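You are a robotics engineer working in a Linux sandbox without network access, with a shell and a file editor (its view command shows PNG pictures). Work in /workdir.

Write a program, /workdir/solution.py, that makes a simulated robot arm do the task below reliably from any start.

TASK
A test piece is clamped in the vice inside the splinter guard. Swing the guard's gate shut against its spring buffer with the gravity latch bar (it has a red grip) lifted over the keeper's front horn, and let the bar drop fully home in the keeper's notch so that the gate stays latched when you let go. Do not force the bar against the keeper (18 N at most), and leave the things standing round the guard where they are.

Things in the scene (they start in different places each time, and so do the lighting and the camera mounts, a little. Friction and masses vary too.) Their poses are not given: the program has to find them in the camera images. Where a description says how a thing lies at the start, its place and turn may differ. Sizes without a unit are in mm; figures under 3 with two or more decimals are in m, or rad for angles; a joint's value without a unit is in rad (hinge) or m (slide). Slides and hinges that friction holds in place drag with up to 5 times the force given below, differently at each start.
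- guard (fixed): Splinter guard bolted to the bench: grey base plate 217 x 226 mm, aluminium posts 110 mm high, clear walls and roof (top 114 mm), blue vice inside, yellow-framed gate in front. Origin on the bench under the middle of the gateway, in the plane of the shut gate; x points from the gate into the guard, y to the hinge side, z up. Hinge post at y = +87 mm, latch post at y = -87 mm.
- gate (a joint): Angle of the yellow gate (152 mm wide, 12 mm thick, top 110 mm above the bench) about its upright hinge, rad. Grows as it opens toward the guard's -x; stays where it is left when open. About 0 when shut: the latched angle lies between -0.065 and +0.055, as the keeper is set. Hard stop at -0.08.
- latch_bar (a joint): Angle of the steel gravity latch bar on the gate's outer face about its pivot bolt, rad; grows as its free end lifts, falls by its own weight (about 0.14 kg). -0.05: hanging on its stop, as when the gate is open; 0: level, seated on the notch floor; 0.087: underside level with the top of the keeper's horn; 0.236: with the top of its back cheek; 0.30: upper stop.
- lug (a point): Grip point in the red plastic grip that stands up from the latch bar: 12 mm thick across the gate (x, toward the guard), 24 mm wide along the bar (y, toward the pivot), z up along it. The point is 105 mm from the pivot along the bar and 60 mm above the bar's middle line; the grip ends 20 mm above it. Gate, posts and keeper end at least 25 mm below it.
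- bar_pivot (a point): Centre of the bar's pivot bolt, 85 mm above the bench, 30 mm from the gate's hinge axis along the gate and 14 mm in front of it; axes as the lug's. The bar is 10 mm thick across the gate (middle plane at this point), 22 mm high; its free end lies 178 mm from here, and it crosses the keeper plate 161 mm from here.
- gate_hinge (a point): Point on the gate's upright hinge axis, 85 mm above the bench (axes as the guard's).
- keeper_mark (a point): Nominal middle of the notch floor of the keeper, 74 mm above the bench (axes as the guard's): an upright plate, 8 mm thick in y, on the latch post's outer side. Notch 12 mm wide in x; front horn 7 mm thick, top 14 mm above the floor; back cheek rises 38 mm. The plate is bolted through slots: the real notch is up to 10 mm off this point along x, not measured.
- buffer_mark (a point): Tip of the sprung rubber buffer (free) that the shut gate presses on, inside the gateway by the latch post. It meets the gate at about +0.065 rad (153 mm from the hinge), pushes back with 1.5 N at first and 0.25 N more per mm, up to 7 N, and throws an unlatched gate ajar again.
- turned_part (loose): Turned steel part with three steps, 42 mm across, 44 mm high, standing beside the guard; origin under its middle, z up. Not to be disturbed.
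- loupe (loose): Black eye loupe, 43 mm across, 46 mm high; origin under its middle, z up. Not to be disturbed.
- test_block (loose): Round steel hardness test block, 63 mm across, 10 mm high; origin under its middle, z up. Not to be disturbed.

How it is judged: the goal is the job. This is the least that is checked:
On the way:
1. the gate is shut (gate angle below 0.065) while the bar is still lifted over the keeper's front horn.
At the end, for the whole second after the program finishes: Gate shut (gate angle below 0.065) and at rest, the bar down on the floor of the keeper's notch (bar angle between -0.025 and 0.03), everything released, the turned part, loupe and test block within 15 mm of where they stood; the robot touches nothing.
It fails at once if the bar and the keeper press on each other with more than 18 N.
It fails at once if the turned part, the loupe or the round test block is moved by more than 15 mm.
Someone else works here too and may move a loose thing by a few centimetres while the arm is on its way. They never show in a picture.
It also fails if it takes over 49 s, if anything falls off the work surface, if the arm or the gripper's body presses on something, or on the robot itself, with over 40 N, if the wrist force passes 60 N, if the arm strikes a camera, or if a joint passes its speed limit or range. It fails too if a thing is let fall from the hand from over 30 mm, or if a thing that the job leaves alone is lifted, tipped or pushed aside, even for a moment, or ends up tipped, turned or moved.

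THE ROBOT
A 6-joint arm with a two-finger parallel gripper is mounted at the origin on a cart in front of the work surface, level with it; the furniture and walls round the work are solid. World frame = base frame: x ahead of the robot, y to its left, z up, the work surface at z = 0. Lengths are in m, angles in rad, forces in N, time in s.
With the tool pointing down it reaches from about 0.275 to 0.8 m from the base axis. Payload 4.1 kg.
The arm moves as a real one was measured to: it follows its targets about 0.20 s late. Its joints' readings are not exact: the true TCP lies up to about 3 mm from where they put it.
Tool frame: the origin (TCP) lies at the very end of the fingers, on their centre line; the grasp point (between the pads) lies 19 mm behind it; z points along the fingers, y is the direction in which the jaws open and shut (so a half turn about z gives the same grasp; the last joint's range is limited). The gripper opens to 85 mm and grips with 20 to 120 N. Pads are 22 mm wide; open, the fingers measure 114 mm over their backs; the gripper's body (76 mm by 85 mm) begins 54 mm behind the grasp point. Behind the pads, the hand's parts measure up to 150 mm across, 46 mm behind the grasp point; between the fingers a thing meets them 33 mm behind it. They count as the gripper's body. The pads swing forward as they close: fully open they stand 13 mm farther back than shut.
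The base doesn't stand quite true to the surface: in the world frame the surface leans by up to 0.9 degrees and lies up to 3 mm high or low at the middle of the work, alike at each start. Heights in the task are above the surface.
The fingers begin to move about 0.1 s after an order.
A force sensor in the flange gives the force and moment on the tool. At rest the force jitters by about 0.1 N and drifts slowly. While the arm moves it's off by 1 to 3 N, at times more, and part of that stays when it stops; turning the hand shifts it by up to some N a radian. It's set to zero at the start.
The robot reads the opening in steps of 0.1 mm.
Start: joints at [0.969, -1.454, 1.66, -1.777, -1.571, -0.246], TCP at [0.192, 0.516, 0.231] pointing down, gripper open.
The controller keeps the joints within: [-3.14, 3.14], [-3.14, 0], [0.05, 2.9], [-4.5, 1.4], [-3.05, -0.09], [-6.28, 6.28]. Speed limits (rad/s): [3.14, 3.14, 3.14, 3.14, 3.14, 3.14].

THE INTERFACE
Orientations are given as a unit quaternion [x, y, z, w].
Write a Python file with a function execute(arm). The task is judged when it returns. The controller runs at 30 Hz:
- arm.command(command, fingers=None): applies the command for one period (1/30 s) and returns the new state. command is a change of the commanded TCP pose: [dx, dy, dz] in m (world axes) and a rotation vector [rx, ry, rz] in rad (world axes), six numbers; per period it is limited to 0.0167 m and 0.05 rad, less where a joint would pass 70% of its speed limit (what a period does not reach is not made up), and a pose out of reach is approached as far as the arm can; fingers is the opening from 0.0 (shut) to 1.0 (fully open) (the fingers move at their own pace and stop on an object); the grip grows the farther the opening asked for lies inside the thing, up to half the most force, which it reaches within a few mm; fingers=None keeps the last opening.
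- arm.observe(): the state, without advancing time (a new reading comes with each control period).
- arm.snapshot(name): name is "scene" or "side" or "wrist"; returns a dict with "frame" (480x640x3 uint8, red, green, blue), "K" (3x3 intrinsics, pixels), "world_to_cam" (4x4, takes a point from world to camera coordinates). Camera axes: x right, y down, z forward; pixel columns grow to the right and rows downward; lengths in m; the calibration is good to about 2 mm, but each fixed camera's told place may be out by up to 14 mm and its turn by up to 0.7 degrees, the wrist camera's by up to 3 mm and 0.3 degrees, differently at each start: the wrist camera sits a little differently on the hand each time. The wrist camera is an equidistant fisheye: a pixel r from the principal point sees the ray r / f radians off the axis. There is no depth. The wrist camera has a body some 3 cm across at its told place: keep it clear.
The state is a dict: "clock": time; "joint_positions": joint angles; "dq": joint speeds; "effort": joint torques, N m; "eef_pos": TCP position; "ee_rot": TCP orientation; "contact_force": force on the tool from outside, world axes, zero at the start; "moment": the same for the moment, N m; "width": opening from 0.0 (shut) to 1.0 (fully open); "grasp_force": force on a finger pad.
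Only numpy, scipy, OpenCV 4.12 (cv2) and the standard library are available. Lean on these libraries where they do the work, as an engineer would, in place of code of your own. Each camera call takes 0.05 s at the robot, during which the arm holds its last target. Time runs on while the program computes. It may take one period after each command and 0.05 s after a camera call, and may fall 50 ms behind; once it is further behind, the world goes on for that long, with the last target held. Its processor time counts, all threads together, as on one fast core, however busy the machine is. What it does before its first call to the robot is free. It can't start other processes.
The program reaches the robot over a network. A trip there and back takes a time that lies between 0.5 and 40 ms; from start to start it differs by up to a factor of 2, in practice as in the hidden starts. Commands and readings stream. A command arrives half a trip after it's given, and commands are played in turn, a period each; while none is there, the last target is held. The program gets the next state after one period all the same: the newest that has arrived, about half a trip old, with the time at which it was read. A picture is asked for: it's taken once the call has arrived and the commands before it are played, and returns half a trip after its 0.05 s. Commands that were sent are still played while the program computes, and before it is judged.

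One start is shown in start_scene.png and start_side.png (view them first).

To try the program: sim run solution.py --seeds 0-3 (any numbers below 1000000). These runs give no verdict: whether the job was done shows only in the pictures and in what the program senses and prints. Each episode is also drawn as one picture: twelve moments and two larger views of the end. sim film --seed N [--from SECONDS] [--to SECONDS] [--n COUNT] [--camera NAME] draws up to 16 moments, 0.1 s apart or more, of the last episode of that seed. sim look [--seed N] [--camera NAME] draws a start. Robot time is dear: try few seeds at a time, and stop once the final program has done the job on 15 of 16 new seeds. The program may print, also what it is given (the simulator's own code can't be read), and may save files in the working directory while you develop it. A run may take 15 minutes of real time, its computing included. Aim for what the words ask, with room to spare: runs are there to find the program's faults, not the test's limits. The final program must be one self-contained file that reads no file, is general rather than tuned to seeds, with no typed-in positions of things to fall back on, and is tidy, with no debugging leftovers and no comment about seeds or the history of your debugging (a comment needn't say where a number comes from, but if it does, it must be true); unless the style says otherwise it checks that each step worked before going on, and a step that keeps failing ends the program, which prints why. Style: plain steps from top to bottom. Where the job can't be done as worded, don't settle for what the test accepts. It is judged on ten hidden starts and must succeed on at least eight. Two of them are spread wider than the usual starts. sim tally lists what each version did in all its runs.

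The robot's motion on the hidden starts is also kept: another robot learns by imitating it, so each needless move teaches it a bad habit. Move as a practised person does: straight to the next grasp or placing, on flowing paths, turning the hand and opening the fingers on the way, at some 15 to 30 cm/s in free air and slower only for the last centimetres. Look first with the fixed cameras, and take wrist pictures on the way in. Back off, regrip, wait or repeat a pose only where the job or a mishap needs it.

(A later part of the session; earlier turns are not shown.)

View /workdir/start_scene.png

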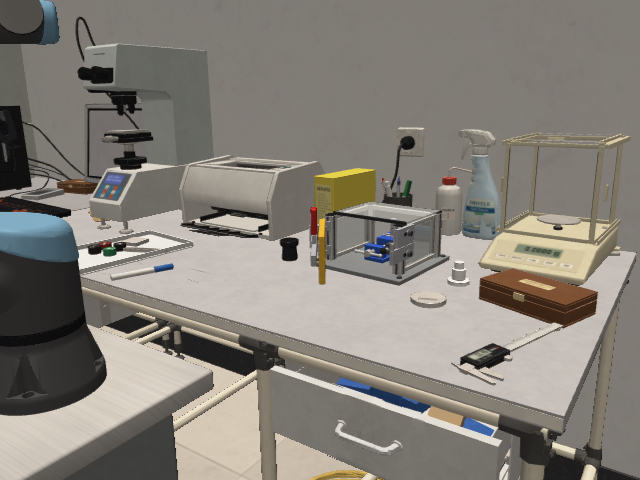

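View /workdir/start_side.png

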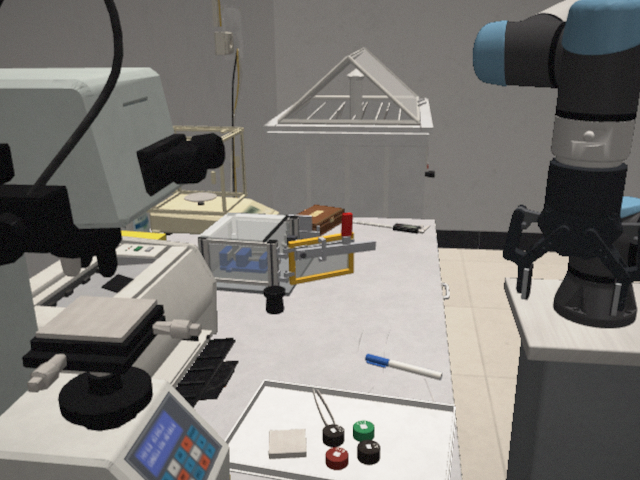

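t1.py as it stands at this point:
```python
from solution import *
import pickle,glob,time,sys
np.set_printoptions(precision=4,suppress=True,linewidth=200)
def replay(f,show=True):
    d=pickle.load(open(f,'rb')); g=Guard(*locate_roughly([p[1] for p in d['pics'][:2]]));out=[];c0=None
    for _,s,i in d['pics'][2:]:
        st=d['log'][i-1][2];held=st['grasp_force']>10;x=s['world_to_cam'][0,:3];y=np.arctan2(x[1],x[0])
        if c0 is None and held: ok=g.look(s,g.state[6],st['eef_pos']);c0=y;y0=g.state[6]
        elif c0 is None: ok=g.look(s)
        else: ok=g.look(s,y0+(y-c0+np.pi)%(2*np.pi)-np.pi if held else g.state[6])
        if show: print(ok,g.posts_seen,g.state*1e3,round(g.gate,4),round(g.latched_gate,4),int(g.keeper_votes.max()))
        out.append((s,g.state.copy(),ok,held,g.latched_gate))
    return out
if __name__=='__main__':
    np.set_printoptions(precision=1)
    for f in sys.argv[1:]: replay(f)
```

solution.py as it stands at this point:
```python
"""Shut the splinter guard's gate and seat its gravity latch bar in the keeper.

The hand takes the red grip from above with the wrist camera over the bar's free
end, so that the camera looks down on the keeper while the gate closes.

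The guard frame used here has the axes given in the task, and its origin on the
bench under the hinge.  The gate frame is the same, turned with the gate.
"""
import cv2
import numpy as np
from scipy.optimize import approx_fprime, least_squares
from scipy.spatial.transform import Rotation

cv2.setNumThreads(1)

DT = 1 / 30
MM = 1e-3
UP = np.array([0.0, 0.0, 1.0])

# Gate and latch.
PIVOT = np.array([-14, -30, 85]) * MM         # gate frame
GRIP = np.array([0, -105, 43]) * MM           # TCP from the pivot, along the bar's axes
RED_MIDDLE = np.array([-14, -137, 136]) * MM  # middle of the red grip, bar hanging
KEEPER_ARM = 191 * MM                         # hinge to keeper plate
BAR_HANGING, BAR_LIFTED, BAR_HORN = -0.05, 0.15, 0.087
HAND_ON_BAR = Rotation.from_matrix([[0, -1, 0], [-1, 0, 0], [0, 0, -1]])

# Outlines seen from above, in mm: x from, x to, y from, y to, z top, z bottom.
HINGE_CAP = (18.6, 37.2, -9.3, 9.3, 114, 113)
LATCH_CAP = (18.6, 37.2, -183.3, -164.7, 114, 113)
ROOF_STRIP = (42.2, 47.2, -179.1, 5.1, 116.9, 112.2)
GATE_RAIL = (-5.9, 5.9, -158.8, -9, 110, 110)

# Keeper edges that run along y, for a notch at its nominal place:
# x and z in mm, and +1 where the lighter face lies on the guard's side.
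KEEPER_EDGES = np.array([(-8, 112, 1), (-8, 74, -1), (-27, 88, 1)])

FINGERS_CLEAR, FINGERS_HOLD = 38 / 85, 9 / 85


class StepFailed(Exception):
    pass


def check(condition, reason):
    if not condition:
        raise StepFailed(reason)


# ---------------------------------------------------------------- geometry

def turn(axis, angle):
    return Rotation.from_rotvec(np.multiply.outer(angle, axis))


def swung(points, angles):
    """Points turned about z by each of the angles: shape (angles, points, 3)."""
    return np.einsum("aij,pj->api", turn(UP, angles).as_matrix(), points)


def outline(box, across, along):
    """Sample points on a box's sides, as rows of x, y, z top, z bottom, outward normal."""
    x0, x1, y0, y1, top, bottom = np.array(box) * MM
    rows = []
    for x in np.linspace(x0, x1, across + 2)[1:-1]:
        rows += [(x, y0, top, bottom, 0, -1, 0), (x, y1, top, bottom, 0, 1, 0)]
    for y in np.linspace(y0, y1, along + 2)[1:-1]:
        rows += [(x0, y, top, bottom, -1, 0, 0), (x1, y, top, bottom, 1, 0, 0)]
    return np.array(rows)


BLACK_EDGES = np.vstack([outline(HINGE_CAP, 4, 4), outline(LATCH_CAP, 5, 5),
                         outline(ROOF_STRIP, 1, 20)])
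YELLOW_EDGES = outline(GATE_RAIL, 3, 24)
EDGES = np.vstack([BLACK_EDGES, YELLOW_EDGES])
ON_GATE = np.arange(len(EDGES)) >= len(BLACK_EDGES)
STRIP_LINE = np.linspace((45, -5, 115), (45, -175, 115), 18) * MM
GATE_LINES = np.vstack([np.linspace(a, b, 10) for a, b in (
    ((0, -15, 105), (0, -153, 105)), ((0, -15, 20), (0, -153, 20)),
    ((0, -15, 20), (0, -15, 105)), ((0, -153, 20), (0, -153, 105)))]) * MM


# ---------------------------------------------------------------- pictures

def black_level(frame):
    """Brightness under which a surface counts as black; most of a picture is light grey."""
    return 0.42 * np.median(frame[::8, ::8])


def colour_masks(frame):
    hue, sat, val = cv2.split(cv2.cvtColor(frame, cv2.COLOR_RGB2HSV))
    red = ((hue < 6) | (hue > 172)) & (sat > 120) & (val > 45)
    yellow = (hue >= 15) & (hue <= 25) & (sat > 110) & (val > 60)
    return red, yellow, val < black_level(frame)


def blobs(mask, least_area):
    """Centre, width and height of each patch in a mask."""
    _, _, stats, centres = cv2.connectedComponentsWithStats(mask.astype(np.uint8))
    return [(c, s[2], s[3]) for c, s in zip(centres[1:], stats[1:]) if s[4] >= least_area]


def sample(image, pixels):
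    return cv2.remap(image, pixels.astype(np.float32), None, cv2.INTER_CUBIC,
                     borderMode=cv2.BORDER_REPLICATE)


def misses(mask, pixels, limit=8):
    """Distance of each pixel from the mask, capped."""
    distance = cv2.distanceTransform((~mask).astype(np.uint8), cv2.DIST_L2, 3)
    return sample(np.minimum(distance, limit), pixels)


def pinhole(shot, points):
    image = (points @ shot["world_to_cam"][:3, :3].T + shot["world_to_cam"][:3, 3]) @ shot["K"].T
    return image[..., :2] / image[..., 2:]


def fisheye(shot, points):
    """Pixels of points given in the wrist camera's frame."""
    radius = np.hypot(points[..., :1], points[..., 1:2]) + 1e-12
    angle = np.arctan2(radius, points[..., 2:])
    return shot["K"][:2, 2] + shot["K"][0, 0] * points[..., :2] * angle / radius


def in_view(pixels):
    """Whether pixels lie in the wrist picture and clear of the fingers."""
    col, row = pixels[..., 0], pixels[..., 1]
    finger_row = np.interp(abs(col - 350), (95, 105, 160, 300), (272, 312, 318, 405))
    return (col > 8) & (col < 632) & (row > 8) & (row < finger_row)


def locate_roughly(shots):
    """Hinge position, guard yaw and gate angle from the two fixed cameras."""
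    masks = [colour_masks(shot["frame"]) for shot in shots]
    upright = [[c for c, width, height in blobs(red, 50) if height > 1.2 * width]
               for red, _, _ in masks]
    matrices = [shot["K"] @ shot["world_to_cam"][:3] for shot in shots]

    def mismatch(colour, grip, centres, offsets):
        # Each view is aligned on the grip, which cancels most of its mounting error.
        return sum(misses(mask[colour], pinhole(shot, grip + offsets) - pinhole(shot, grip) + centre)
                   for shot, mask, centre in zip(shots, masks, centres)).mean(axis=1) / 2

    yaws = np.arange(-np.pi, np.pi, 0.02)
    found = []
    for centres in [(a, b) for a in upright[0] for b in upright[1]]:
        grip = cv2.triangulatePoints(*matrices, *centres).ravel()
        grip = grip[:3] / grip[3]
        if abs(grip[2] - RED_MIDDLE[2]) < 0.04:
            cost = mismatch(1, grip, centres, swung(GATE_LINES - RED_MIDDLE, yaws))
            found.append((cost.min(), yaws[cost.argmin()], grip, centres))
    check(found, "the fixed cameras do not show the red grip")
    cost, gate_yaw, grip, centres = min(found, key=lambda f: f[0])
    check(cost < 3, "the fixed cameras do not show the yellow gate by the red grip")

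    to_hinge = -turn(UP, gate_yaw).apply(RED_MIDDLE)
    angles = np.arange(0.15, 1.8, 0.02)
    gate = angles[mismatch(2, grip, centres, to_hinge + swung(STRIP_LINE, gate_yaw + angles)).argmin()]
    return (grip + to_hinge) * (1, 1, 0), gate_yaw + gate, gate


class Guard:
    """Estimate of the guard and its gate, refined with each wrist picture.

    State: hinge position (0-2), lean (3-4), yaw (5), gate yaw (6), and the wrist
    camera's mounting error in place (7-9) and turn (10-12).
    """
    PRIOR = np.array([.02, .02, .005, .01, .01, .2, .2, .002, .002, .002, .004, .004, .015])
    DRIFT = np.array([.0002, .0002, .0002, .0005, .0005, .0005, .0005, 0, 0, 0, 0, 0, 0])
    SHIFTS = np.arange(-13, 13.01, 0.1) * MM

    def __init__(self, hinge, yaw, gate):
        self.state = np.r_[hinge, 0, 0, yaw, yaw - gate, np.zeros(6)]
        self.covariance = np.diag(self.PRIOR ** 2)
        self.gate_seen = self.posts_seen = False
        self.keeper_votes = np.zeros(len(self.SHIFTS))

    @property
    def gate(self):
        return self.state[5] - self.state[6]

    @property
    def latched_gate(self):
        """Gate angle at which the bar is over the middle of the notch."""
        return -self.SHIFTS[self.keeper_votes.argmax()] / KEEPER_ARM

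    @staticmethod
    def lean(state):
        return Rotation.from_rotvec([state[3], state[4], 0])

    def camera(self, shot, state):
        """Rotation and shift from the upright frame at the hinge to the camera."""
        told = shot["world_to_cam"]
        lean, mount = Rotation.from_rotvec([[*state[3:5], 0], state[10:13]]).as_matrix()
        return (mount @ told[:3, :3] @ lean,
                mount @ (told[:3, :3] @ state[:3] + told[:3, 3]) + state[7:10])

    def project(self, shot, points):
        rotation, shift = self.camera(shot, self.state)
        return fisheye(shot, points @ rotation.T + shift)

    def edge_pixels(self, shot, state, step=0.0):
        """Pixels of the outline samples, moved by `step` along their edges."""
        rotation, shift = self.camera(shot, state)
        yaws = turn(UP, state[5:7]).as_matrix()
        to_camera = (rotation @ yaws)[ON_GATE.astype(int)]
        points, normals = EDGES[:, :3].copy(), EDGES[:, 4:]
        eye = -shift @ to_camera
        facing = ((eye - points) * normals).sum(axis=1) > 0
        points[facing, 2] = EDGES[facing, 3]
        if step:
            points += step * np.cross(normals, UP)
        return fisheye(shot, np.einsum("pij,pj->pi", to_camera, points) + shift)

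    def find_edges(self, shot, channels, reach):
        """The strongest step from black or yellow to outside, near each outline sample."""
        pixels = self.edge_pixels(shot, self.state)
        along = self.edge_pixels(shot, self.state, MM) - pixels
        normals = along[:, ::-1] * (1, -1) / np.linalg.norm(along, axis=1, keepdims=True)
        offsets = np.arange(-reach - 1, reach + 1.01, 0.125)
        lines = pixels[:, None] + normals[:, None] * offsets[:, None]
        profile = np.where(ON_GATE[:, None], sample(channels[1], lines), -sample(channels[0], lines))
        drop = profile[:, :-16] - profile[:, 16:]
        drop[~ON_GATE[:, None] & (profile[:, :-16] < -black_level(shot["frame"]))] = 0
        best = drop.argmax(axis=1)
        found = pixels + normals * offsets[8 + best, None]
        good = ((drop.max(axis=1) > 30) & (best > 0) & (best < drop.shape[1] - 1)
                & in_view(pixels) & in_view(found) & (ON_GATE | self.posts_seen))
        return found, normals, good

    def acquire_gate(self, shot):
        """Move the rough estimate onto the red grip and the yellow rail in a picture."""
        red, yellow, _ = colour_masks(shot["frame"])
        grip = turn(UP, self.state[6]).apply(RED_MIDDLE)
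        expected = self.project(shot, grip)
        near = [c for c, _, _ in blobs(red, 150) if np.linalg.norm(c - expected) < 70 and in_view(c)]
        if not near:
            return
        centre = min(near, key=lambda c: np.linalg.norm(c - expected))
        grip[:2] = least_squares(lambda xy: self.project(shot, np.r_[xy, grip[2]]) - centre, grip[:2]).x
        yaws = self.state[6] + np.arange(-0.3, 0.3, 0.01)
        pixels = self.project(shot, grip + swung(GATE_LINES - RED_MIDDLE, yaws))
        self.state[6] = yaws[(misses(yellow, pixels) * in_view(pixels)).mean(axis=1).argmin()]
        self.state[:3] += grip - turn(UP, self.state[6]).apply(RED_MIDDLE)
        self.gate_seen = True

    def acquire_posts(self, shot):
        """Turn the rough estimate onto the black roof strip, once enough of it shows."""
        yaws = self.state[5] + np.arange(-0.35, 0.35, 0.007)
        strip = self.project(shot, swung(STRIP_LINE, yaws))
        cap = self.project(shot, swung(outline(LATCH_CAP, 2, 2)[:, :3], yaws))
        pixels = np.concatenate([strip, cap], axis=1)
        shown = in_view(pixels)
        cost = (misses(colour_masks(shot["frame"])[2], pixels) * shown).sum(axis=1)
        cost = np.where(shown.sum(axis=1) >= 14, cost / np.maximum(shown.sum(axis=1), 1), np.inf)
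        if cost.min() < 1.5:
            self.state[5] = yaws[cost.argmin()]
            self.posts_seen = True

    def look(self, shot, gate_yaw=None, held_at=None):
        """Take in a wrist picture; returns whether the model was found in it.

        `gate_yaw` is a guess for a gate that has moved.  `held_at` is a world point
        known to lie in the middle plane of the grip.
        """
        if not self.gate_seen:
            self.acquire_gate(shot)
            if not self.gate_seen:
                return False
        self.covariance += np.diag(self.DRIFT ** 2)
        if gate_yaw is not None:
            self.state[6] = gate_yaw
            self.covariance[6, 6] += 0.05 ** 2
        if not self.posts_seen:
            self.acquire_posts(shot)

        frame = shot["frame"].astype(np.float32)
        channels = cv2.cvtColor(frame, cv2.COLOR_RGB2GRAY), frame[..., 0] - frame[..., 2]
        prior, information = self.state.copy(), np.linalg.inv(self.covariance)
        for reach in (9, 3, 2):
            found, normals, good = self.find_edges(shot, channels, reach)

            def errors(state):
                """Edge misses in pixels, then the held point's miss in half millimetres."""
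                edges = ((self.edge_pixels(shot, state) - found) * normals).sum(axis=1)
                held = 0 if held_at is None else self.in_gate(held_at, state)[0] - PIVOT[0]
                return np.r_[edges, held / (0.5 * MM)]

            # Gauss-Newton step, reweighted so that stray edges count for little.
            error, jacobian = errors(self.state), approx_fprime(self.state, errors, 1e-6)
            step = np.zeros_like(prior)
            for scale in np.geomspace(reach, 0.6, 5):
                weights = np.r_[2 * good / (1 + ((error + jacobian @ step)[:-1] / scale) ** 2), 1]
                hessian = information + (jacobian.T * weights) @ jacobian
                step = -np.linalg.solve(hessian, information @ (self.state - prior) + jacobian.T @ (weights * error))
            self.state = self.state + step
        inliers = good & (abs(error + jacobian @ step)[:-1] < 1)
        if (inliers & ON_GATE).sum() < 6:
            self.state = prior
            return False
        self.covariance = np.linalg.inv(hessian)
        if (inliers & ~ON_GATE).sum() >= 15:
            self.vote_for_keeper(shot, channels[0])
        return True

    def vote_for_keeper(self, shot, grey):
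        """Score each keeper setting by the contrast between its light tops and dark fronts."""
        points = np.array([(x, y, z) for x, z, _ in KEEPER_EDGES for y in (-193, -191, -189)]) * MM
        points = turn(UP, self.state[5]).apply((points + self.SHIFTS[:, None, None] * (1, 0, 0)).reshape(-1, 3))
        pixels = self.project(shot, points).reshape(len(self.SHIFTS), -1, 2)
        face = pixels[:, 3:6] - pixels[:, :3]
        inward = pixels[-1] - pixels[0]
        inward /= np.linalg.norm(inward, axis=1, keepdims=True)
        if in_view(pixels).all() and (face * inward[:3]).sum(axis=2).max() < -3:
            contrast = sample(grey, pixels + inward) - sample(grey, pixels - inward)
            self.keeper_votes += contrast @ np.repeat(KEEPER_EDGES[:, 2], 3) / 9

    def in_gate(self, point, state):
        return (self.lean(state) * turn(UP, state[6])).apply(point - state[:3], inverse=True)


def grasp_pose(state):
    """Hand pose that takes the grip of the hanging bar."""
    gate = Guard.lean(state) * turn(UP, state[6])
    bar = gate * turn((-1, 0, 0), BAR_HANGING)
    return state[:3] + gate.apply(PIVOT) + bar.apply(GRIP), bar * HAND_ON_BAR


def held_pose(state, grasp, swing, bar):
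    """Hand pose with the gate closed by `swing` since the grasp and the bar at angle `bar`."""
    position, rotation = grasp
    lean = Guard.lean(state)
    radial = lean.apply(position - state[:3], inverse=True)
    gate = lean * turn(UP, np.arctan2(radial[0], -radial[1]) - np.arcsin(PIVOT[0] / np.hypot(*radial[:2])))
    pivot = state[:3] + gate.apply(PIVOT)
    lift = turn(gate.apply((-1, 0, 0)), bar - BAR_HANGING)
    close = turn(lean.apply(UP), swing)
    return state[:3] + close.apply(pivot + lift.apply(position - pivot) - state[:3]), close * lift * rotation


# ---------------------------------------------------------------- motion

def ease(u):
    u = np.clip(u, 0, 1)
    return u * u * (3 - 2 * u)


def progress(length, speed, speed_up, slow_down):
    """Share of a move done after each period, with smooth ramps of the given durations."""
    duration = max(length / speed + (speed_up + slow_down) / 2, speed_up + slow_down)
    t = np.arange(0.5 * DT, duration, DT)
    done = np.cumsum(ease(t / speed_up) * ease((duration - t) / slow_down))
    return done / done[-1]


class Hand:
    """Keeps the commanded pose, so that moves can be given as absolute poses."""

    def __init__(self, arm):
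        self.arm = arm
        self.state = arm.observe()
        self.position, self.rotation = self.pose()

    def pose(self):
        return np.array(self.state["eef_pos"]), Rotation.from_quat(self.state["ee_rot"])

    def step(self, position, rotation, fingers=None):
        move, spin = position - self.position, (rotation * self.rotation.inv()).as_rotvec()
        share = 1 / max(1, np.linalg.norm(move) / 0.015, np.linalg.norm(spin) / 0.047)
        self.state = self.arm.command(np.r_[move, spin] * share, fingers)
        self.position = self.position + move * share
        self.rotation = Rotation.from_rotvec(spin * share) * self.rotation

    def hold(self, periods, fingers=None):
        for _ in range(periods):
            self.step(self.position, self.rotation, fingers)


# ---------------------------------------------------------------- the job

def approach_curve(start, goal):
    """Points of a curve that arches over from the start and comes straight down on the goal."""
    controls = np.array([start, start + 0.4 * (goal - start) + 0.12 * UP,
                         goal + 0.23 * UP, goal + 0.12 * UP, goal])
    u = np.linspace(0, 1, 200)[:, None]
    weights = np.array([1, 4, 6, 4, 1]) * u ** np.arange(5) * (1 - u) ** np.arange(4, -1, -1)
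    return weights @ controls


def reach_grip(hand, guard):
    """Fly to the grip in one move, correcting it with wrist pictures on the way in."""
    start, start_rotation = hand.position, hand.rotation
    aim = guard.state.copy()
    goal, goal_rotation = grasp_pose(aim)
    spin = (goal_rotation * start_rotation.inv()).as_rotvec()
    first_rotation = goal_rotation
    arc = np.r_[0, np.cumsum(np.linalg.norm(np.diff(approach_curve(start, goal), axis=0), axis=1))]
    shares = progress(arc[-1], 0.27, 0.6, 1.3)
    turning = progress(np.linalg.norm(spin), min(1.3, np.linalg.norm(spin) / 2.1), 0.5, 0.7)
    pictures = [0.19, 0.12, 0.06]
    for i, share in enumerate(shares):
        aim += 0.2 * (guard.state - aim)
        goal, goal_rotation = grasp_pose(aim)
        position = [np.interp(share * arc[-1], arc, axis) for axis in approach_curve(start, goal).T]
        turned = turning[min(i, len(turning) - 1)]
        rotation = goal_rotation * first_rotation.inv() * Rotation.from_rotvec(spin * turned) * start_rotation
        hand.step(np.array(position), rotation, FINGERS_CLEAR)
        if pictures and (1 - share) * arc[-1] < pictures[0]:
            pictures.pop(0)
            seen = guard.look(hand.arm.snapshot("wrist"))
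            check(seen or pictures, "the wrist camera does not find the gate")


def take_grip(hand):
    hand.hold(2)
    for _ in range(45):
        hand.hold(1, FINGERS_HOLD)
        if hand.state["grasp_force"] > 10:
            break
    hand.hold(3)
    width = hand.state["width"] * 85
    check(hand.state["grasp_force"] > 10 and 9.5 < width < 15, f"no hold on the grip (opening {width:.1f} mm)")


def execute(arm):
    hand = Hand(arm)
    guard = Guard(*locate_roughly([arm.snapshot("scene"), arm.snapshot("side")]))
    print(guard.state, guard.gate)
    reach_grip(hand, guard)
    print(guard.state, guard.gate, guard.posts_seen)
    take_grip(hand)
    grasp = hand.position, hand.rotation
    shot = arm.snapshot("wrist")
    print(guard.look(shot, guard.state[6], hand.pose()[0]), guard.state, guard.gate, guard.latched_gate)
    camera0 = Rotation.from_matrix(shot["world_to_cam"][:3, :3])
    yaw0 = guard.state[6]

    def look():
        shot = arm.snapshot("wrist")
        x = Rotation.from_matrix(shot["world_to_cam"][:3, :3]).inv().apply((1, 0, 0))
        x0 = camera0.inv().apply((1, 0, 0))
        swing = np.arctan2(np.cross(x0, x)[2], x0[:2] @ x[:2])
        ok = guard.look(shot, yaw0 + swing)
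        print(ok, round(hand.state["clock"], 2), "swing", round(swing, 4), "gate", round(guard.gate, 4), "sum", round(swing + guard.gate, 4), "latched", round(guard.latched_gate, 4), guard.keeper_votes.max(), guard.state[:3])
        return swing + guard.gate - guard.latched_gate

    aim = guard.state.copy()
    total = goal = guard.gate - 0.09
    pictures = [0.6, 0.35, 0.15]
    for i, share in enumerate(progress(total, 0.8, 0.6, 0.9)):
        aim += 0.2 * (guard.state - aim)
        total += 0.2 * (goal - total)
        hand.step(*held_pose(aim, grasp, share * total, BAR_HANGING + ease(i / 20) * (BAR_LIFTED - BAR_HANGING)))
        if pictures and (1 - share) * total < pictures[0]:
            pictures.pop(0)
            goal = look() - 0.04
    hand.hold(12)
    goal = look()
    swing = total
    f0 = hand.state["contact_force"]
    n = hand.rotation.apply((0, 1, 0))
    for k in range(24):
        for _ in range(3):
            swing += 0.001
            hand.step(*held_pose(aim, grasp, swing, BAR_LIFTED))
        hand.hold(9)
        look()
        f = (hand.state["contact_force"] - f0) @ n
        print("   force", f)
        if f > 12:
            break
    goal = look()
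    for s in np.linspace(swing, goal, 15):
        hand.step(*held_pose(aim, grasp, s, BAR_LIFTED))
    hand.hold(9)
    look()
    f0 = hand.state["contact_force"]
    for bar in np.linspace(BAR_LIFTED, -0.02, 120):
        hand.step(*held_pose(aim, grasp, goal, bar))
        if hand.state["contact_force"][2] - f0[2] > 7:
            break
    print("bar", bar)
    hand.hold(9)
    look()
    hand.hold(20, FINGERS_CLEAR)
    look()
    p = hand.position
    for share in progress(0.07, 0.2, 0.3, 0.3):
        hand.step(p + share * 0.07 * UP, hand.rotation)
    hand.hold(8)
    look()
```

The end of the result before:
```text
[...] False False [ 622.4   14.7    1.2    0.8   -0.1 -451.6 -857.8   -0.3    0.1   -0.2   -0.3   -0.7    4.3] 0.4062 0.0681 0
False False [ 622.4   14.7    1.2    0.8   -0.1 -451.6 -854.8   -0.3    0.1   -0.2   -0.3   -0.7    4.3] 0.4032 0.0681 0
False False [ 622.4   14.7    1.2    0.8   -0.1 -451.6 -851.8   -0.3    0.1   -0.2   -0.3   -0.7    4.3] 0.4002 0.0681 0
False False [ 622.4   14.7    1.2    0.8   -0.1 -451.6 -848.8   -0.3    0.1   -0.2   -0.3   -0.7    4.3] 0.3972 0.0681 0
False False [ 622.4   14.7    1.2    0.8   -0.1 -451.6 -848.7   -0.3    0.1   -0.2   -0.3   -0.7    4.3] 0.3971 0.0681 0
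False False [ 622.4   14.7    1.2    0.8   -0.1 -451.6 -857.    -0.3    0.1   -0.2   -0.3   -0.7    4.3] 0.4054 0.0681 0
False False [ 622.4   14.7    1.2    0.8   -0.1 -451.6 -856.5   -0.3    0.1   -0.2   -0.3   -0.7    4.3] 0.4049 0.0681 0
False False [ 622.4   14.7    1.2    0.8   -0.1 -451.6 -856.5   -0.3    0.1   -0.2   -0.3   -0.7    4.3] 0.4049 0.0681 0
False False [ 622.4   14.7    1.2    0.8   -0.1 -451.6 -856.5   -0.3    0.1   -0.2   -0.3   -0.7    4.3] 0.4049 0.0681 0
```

```bash
cd /workdir; python3 - <<'E'
s=open('solution.py').read()
a=s.index("    def acquire_gate"); b=s.index("        frame = shot[\"frame\"].astype")
s=s[:a]+'''    def acquire_gate(self, shot):
        """Move the rough estimate onto the red grip and the yellow frame, if both show well."""
        red, yellow, _ = colour_masks(shot["frame"])
        grip = turn(UP, self.state[6]).apply(RED_MIDDLE)
        expected = self.project(shot, grip)
        near = [c for c, _, _ in blobs(red, 150) if np.linalg.norm(c - expected) < 70 and c[1] < 260]
        if not near:
            return False
        centre = min(near, key=lambda c: np.linalg.norm(c - expected))
        grip[:2] = least_squares(lambda xy: self.project(shot, np.r_[xy, grip[2]]) - centre, grip[:2]).x
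        yaws = self.state[6] + np.arange(-0.3, 0.3, 0.01)
        pixels = self.project(shot, grip + swung(GATE_LINES[:10] - RED_MIDDLE, yaws))
        cost = mean_miss(yellow | red, pixels, 5)
        if cost.min() > 1.5:
            return False
        self.state[6] = np.median(yaws[cost < cost.min() + 0.1])
        self.state[:3] += grip - turn(UP, self.state[6]).apply(RED_MIDDLE)
        return True

    def acquire_posts(self, shot):
        """Turn the rough estimate onto the black roof strip, if enough of it shows."""
        yaws = self.state[5] + np.arange(-0.35, 0.35, 0.007)
        pixels = self.project(shot, swung(POST_POINTS, yaws))
        cost = mean_miss(colour_masks(shot["frame"])[2], pixels, 14)
        if cost.min() > 1:
            return False
        self.state[5] = np.median(yaws[cost < cost.min() + 0.1])
        return True

    def look(self, shot, gate_yaw=None, held_at=None):
        """Take in a wrist picture; returns whether the model was found in it.

        `gate_yaw` is a guess for a gate that has moved.  `held_at` is a world point
        known to lie in the middle plane of the grip.
        """
        before = self.state.copy()
        if not (self.gate_seen or self.acquire_gate(shot)):
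            return False
        self.covariance += np.diag(self.DRIFT ** 2)
        if gate_yaw is not None:
            self.state[6] = gate_yaw
            self.covariance[6, 6] += 0.05 ** 2
        usable = ON_GATE | (self.posts_seen or self.acquire_posts(shot))

'''+s[b:]
s=s.replace("& in_view(found) & (ON_GATE | self.posts_seen))","& in_view(found))")
s=s.replace("self.find_edges(shot, channels, reach)\n","self.find_edges(shot, channels, reach)\n            good &= usable\n")
s=s.replace('''        if (inliers & ON_GATE).sum() < 6:
            self.state = prior
            return False
''','''        if (inliers & ON_GATE).sum() < (6 if self.gate_seen else 16):
            self.state = before
            return False
        self.gate_seen = True
''')
s=s.replace(">= 15:\n",">= 15:\n            self.posts_seen = True\n")
s=s.replace("def locate_roughly",'''def mean_miss(mask, pixels, least):
    """Mean miss of each row of wrist pixels; infinite where fewer than `least` are in view."""
    shown = in_view(pixels)
    count = shown.sum(axis=1)
    return np.where(count >= least, (misses(mask, pixels) * shown).sum(axis=1) / np.maximum(count, 1), np.inf)


def locate_roughly''')
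s=s.replace("GATE_LINES = ","POST_POINTS = np.vstack([STRIP_LINE, outline(LATCH_CAP, 2, 2)[:, :3]])\nGATE_LINES = ")
s=s.replace("114, 113)","112.2, 111.2)").replace("116.9, 112.2","115.1, 110.4").replace("110, 110)","108.2, 108.2)")
open('solution.py','w').write(s)
E
python3 t1.py data/r_546981.pkl | sed -n '1,9p;28,40p'
cat > cal2.py <<'E'
import solution as S, sys, pickle, cv2, numpy as np
from t1 import replay
from scipy.optimize import least_squares
from scipy.sparse import lil_matrix
np.set_printoptions(precision=2)
D0=dict(postx=(S.LATCH_CAP[0]+S.LATCH_CAP[1])/2,cap=(S.LATCH_CAP[1]-S.LATCH_CAP[0])/2,capt=1,sx=(S.ROOF_STRIP[0]+S.ROOF_STRIP[1])/2,sw=2.5,sz=115.1,st=4.7,sy=92.1,r0=-S.GATE_RAIL[3],r1=-S.GATE_RAIL[2],rw=5.9,rz=S.GATE_RAIL[4],capy=0)
keys=list(D0)
def setD(v):
    p,c,ct,sx,sw,sz,st,sy,r0,r1,rw,rz,cy=v
    S.EDGES=np.vstack([S.outline((p-c,p+c,-c,c,112.2,112.2-ct),4,4),S.outline((p-c,p+c,-174-c+cy,-174+c+cy,112.2,112.2-ct),5,5),S.outline((sx-sw,sx+sw,-87-sy,-87+sy,sz,sz-st),1,20),S.outline((-rw,rw,-r1,-r0,rz,rz),3,24)])
runs=[]
for f in sys.argv[1:]:
    if 'p1' in f:
        d=pickle.load(open(f,'rb')); g=S.Guard(*S.locate_roughly(d['shots']));o=[]
        for p in d['pics'][2:]:
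            if g.look(p[0]): o.append((p[0],g.state.copy(),True,False,0))
        runs.append((o,[0]*len(o)))
    else:
        o=[q for q in replay(f,False) if q[2]]
        if len(o)>14: o=o[:8]+o[-5:]
        idx=[];k=0
        for q in o:
            if q[3] or k: k+=1
            idx.append(k)
        runs.append((o,idx))
g=S.Guard((0,0,0),0,0);v=[np.array([D0[k] for k in keys],float)];M=[];n=len(keys)
for o,idx in runs:
    v.append(o[-1][1]);v.append([[q[1][6] for q,j in zip(o,idx) if j==k][-1] for k in range(max(idx)+1)])
    for q,j in zip(o,idx):
        g.state=q[1];fr=q[0]['frame'].astype(np.float32)
        M.append((q[0],n,n+13+j,g.find_edges(q[0],(cv2.cvtColor(fr,cv2.COLOR_RGB2GRAY),fr[...,0]-fr[...,2]),2)))
    n+=13+max(idx)+1
v0=np.concatenate(v);st=sorted({m[1] for m in M});v1=v0.copy()
for a in st: v0[a+7:a+13]=0;v0[a+3:a+5]=0
sig=np.ones(len(v0))*.3;sig[:13]=3
for a in st: sig[a:a+13]=S.Guard.PRIOR*2
def res(v,sep=False):
    setD(v[:13]);r=[]
    for s,a,b,(f,nn,ok) in M:
        x=v[a:a+13].copy();x[6]=v[b];r.append(((g.edge_pixels(s,x)-f)*nn).sum(1)[ok])
    return r if sep else np.concatenate(r+[(v-v0)/sig*.5])
r=least_squares(res,v1,loss='soft_l1',f_scale=.2,x_scale='jac',max_nfev=25)
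C=np.linalg.inv(r.jac.T@r.jac)
print({k:(round(float(a),2),round(float(.4*np.sqrt(C[i,i])),2)) for i,(k,a) in enumerate(zip(keys,r.x))})
for a in st: print(r.x[a:a+13]*1e3)
print([(len(q),round(float(np.median(abs(q))),2)) for q in res(r.x,True)])
E
time python3 cal2.py data/r_* data/p1_*
```

```text
False False [  635.8    69.2    -0.      0.      0.   -451.6 -1401.6     0.      0.      0.      0.      0.      0. ] 0.95 0.0681 0
False False [  635.8    69.2    -0.      0.      0.   -451.6 -1401.6     0.      0.      0.      0.      0.      0. ] 0.95 0.0681 0
False False [  635.8    69.2    -0.      0.      0.   -451.6 -1401.6     0.      0.      0.      0.      0.      0. ] 0.95 0.0681 0
False False [  635.8    69.2    -0.      0.      0.   -451.6 -1401.6     0.      0.      0.      0.      0.      0. ] 0.95 0.0681 0
False False [  635.8    69.2    -0.      0.      0.   -451.6 -1401.6     0.      0.      0.      0.      0.      0. ] 0.95 0.0681 0
False False [  635.8    69.2    -0.      0.      0.   -451.6 -1401.6     0.      0.      0.      0.      0.      0. ] 0.95 0.0681 0
False False [  635.8    69.2    -0.      0.      0.   -451.6 -1401.6     0.      0.      0.      0.      0.      0. ] 0.95 0.0681 0
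False False [  635.8    69.2    -0.      0.      0.   -451.6 -1401.6     0.      0.      0.      0.      0.      0. ] 0.95 0.0681 0
False False [  635.8    69.2    -0.      0.      0.   -451.6 -1401.6     0.      0.      0.      0.      0.      0. ] 0.95 0.0681 0
False False [  635.8    69.2    -0.      0.      0.   -451.6 -1401.6     0.      0.      0.      0.      0.      0. ] 0.95 0.0681 0
False False [  635.8    69.2    -0.      0.      0.   -451.6 -1401.6     0.      0.      0.      0.      0.      0. ] 0.95 0.0681 0
False False [  635.8    69.2    -0.      0.      0.   -451.6 -1401.6     0.      0.      0.      0.      0.      0. ] 0.95 0.0681 0
False False [  635.8    69.2    -0.      0.      0.   -451.6 -1401.6     0.      0.      0.      0.      0.      0. ] 0.95 0.0681 0
False False [  635.8    69.2    -0.      0.      0.   -451.6 -1401.6     0.      0.      0.      0.      0.      0. ] 0.95 0.0681 0
False False [  635.8    69.2    -0.      0.      0.   -451.6 -1401.6     0.      0.      0.      0.      0.      0. ] 0.95 0.0681 0
False False [  635.8    69.2    -0.      0.      0.   -451.6 -1401.6     0.      0.      0.      0.      0.      0. ] 0.95 0.0681 0
False False [  635.8    69.2    -0.      0.      0.   -451.6 -1401.6     0.      0.      0.      0.      0.      0. ] 0.95 0.0681 0
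False False [  635.8    69.2    -0.      0.      0.   -451.6 -1401.6     0.      0.      0.      0.      0.      0. ] 0.95 0.0681 0
False False [  635.8    69.2    -0.      0.      0.   -451.6 -1401.6     0.      0.      0.      0.      0.      0. ] 0.95 0.0681 0
Traceback (most recent call last):
  File "/workdir/cal2.py", line 28, in <module>
    v.append(o[-1][1]);v.append([[q[1][6] for q,j in zip(o,idx) if j==k][-1] for k in range(max(idx)+1)])
             ~^^^^
IndexError: list index out of range

real	0m3.609s
user	0m3.910s
sys	0m0.271s
```

```bash
cd /workdir; python3 - <<'E'
import re
s=open('solution.py').read()
s=s.replace("def in_view(pixels):","def in_view(shot, pixels):").replace("in_view(pixels)","in_view(shot, pixels)").replace("in_view(found)","in_view(shot, found)")
s=s.replace("(95, 105, 160, 300), (272, 312, 318, 405))","*shot[\"hand_outline\"])")
s=s.replace("def mean_miss(mask,","def mean_miss(shot, mask,").replace("mean_miss(yellow","mean_miss(shot, yellow").replace("mean_miss(colour","mean_miss(shot, colour")
s=s.replace("swung(GATE_LINES[:10] - RED_MIDDLE, yaws))","swung(RAIL_LINE - RED_MIDDLE, yaws))").replace("pixels, 5)","pixels, 9)")
s=s.replace("POST_POINTS = ","RAIL_LINE = np.linspace((0, -15, 108), (0, -153, 108), 30) * MM\nPOST_POINTS = ")
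s=s.replace("FINGERS_CLEAR, FINGERS_HOLD =","""# Where the hand begins in a wrist picture: columns from the jaws' middle, and rows.
OPEN_HAND = (85, 95, 160, 175, 260, 310), (385, 283, 283, 330, 335, 400)
NARROW_HAND = (95, 105, 160, 300), (272, 312, 318, 405)

FINGERS_CLEAR, FINGERS_HOLD =""")
s=s.replace("    def hold(self,",'''    def picture(self):
        shot = self.arm.snapshot("wrist")
        return dict(shot, hand_outline=OPEN_HAND if self.state["width"] > 0.9 else NARROW_HAND)

    def hold(self,''')
s=s.replace('hand.arm.snapshot("wrist")','hand.picture()').replace('shot = arm.snapshot("wrist")','shot = hand.picture()')
open('solution.py','w').write(s)
s=open('t1.py').read()
s=s.replace("held=st[","s['hand_outline']=OPEN_HAND if st['width']>.9 else NARROW_HAND;held=st[").replace("['grasp_force']>10","['grasp_force']>2")
open('t1.py','w').write(s)
s=open('cal2.py').read()
s=s.replace("            if g.look(p[0])","            p[0]['hand_outline']=S.OPEN_HAND\n            if g.look(p[0])")
open('cal2.py','w').write(s)
E
python3 t1.py data/r_546981.pkl | sed -n '1,9p;28,40p';time python3 cal2.py data/r_* data/p1_*
```

```text
False False [  635.8    69.2    -0.      0.      0.   -451.6 -1401.6     0.      0.      0.      0.      0.      0. ] 0.95 0.0681 0
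True False [  627.6    66.1     2.4    -1.5     1.4  -738.7 -1395.3    -0.      0.1    -0.4    -0.1    -0.3    -0.9] 0.6566 0.0681 0
True False [  627.4    68.9     3.2    -2.      2.2  -730.6 -1384.8    -0.7     0.6    -0.4     0.4    -1.9     8.5] 0.6542 0.0681 0
True False [  627.9    67.9     3.8    -1.4     2.6  -726.5 -1390.6     0.8     0.8    -0.4     2.4    -1.3    12.7] 0.664 0.0681 0
True False [  628.     68.      3.     -2.1     1.7  -724.6 -1253.4     0.9     1.1    -0.6     2.4    -2.     14. ] 0.5289 0.0681 0
True True [  631.4    69.8     5.1    -5.3    -0.1  -430.9 -1023.8     1.3    -2.6    -1.3     1.9    -1.5    33.3] 0.5929 0.0063 37
True True [ 630.5   68.4    3.7  -12.1    3.5 -435.2 -824.     1.3   -2.    -1.6    2.5   -0.8   30.6] 0.3888 0.0079 75
True True [ 630.3   67.2    2.6  -13.4    4.  -440.2 -570.4    1.2   -1.3   -2.4    3.6   -0.2   25.2] 0.1302 0.0079 75
True True [ 630.1   66.8    2.   -12.8    4.6 -439.6 -567.6    1.2   -1.    -2.4    3.8    0.    24.6] 0.128 0.0079 75
True True [ 629.2   66.2    0.9   -8.9    0.6 -431.4 -505.4    1.1    0.    -2.     5.     0.5   22.8] 0.074 0.0079 75
True True [ 629.2   66.3    0.9   -8.5    0.2 -431.3 -502.1    1.1    0.    -2.     5.     0.5   22.7] 0.0708 0.0079 75
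True True [ 629.2   66.3    1.    -8.3   -0.1 -431.  -499.2    1.1    0.    -2.     5.1    0.5   22.6] 0.0682 0.0079 75
True True [ 629.2   66.3    1.1   -8.    -0.4 -430.8 -496.8    1.1    0.    -2.     5.1    0.5   22.5] 0.066 0.0079 75
True True [ 629.2   66.4    1.1   -7.7   -0.7 -430.6 -493.7    1.1    0.1   -2.     5.1    0.5   22.5] 0.0631 0.0079 75
True True [ 629.2   66.4    1.2   -7.4   -1.  -430.5 -493.4    1.1    0.1   -2.     5.1    0.5   22.4] 0.063 0.0079 75
True True [ 629.2   66.5    1.2   -7.1   -1.4 -430.3 -499.1    1.1    0.1   -2.     5.1    0.4   22.3] 0.0687 0.0079 75
True True [ 629.2   66.8    2.3   -8.    -1.5 -429.7 -498.9    1.1    0.    -1.1    5.3    0.5   23. ] 0.0692 0.0079 75
True True [ 629.6   68.2    4.6  -10.    -1.3 -428.8 -495.8    1.    -0.2    0.8    6.     0.5   23.8] 0.067 0.0079 75
True True [ 629.5   68.6    4.7  -10.9    0.5 -426.6 -494.3    1.2   -0.7    1.     3.7    0.3   25.2] 0.0677 0.0079 75
{'postx': (27.87, 0.1), 'cap': (9.35, 0.03), 'capt': (0.81, 0.15), 'sx': (44.59, 0.1), 'sw': (2.55, 0.03), 'sz': (115.13, 0.13), 'st': (4.55, 0.12), 'sy': (92.57, 0.16), 'r0': (8.14, 0.19), 'r1': (159.37, 0.17), 'rw': (5.83, 0.02), 'rz': (109.2, 0.26), 'capy': (-0.65, 0.14)}
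[ 657.21   15.26    5.34   -0.28   -8.78 -375.72 -348.66    5.36    0.28   -0.09   -2.92   -9.65   25.08]
[ 625.45   65.95   -2.23  -21.38   18.87 -389.35 -494.34    8.28    5.88   -2.67   18.06  -14.08   76.52]
[ 618.45   42.16    5.25    1.22  -12.47 -182.7  -764.24   -1.34    0.48    0.24   -3.38   -0.11   15.48]
[  656.29    14.93     6.55     3.39   -10.56  -385.45 -1049.21     1.81     1.19     0.36    -2.04    -2.98    14.31]
[(68, 0.11), (69, 0.13), (58, 0.13), (37, 0.24), (37, 0.25), (43, 0.14), (45, 0.14), (46, 0.22), (47, 0.11), (47, 0.12), (43, 0.16), (41, 0.14), (52, 0.14), (29, 5.38), (26, 1.06), (8, 0.17), (16, 0.55), (38, 0.58), (40, 0.33), (36, 0.17), (35, 0.19), (37, 0.24), (37, 0.31), (31, 0.19), (41, 0.45), (54, 0.41), (106, 0.16), (115, 0.15), (84, 0.1), (72, 0.13), (63, 0.22), (53, 0.25), (99, 0.2), (68, 0.14), (97, 0.17), (97, 0.18), (114, 0.19), (92, 0.14), (83, 0.26), (73, 0.21), (66, 0.17), (114, 0.27), (84, 0.12), (109, 0.18)]

real	0m24.102s
user	0m31.211s
sys	0m0.312s
```

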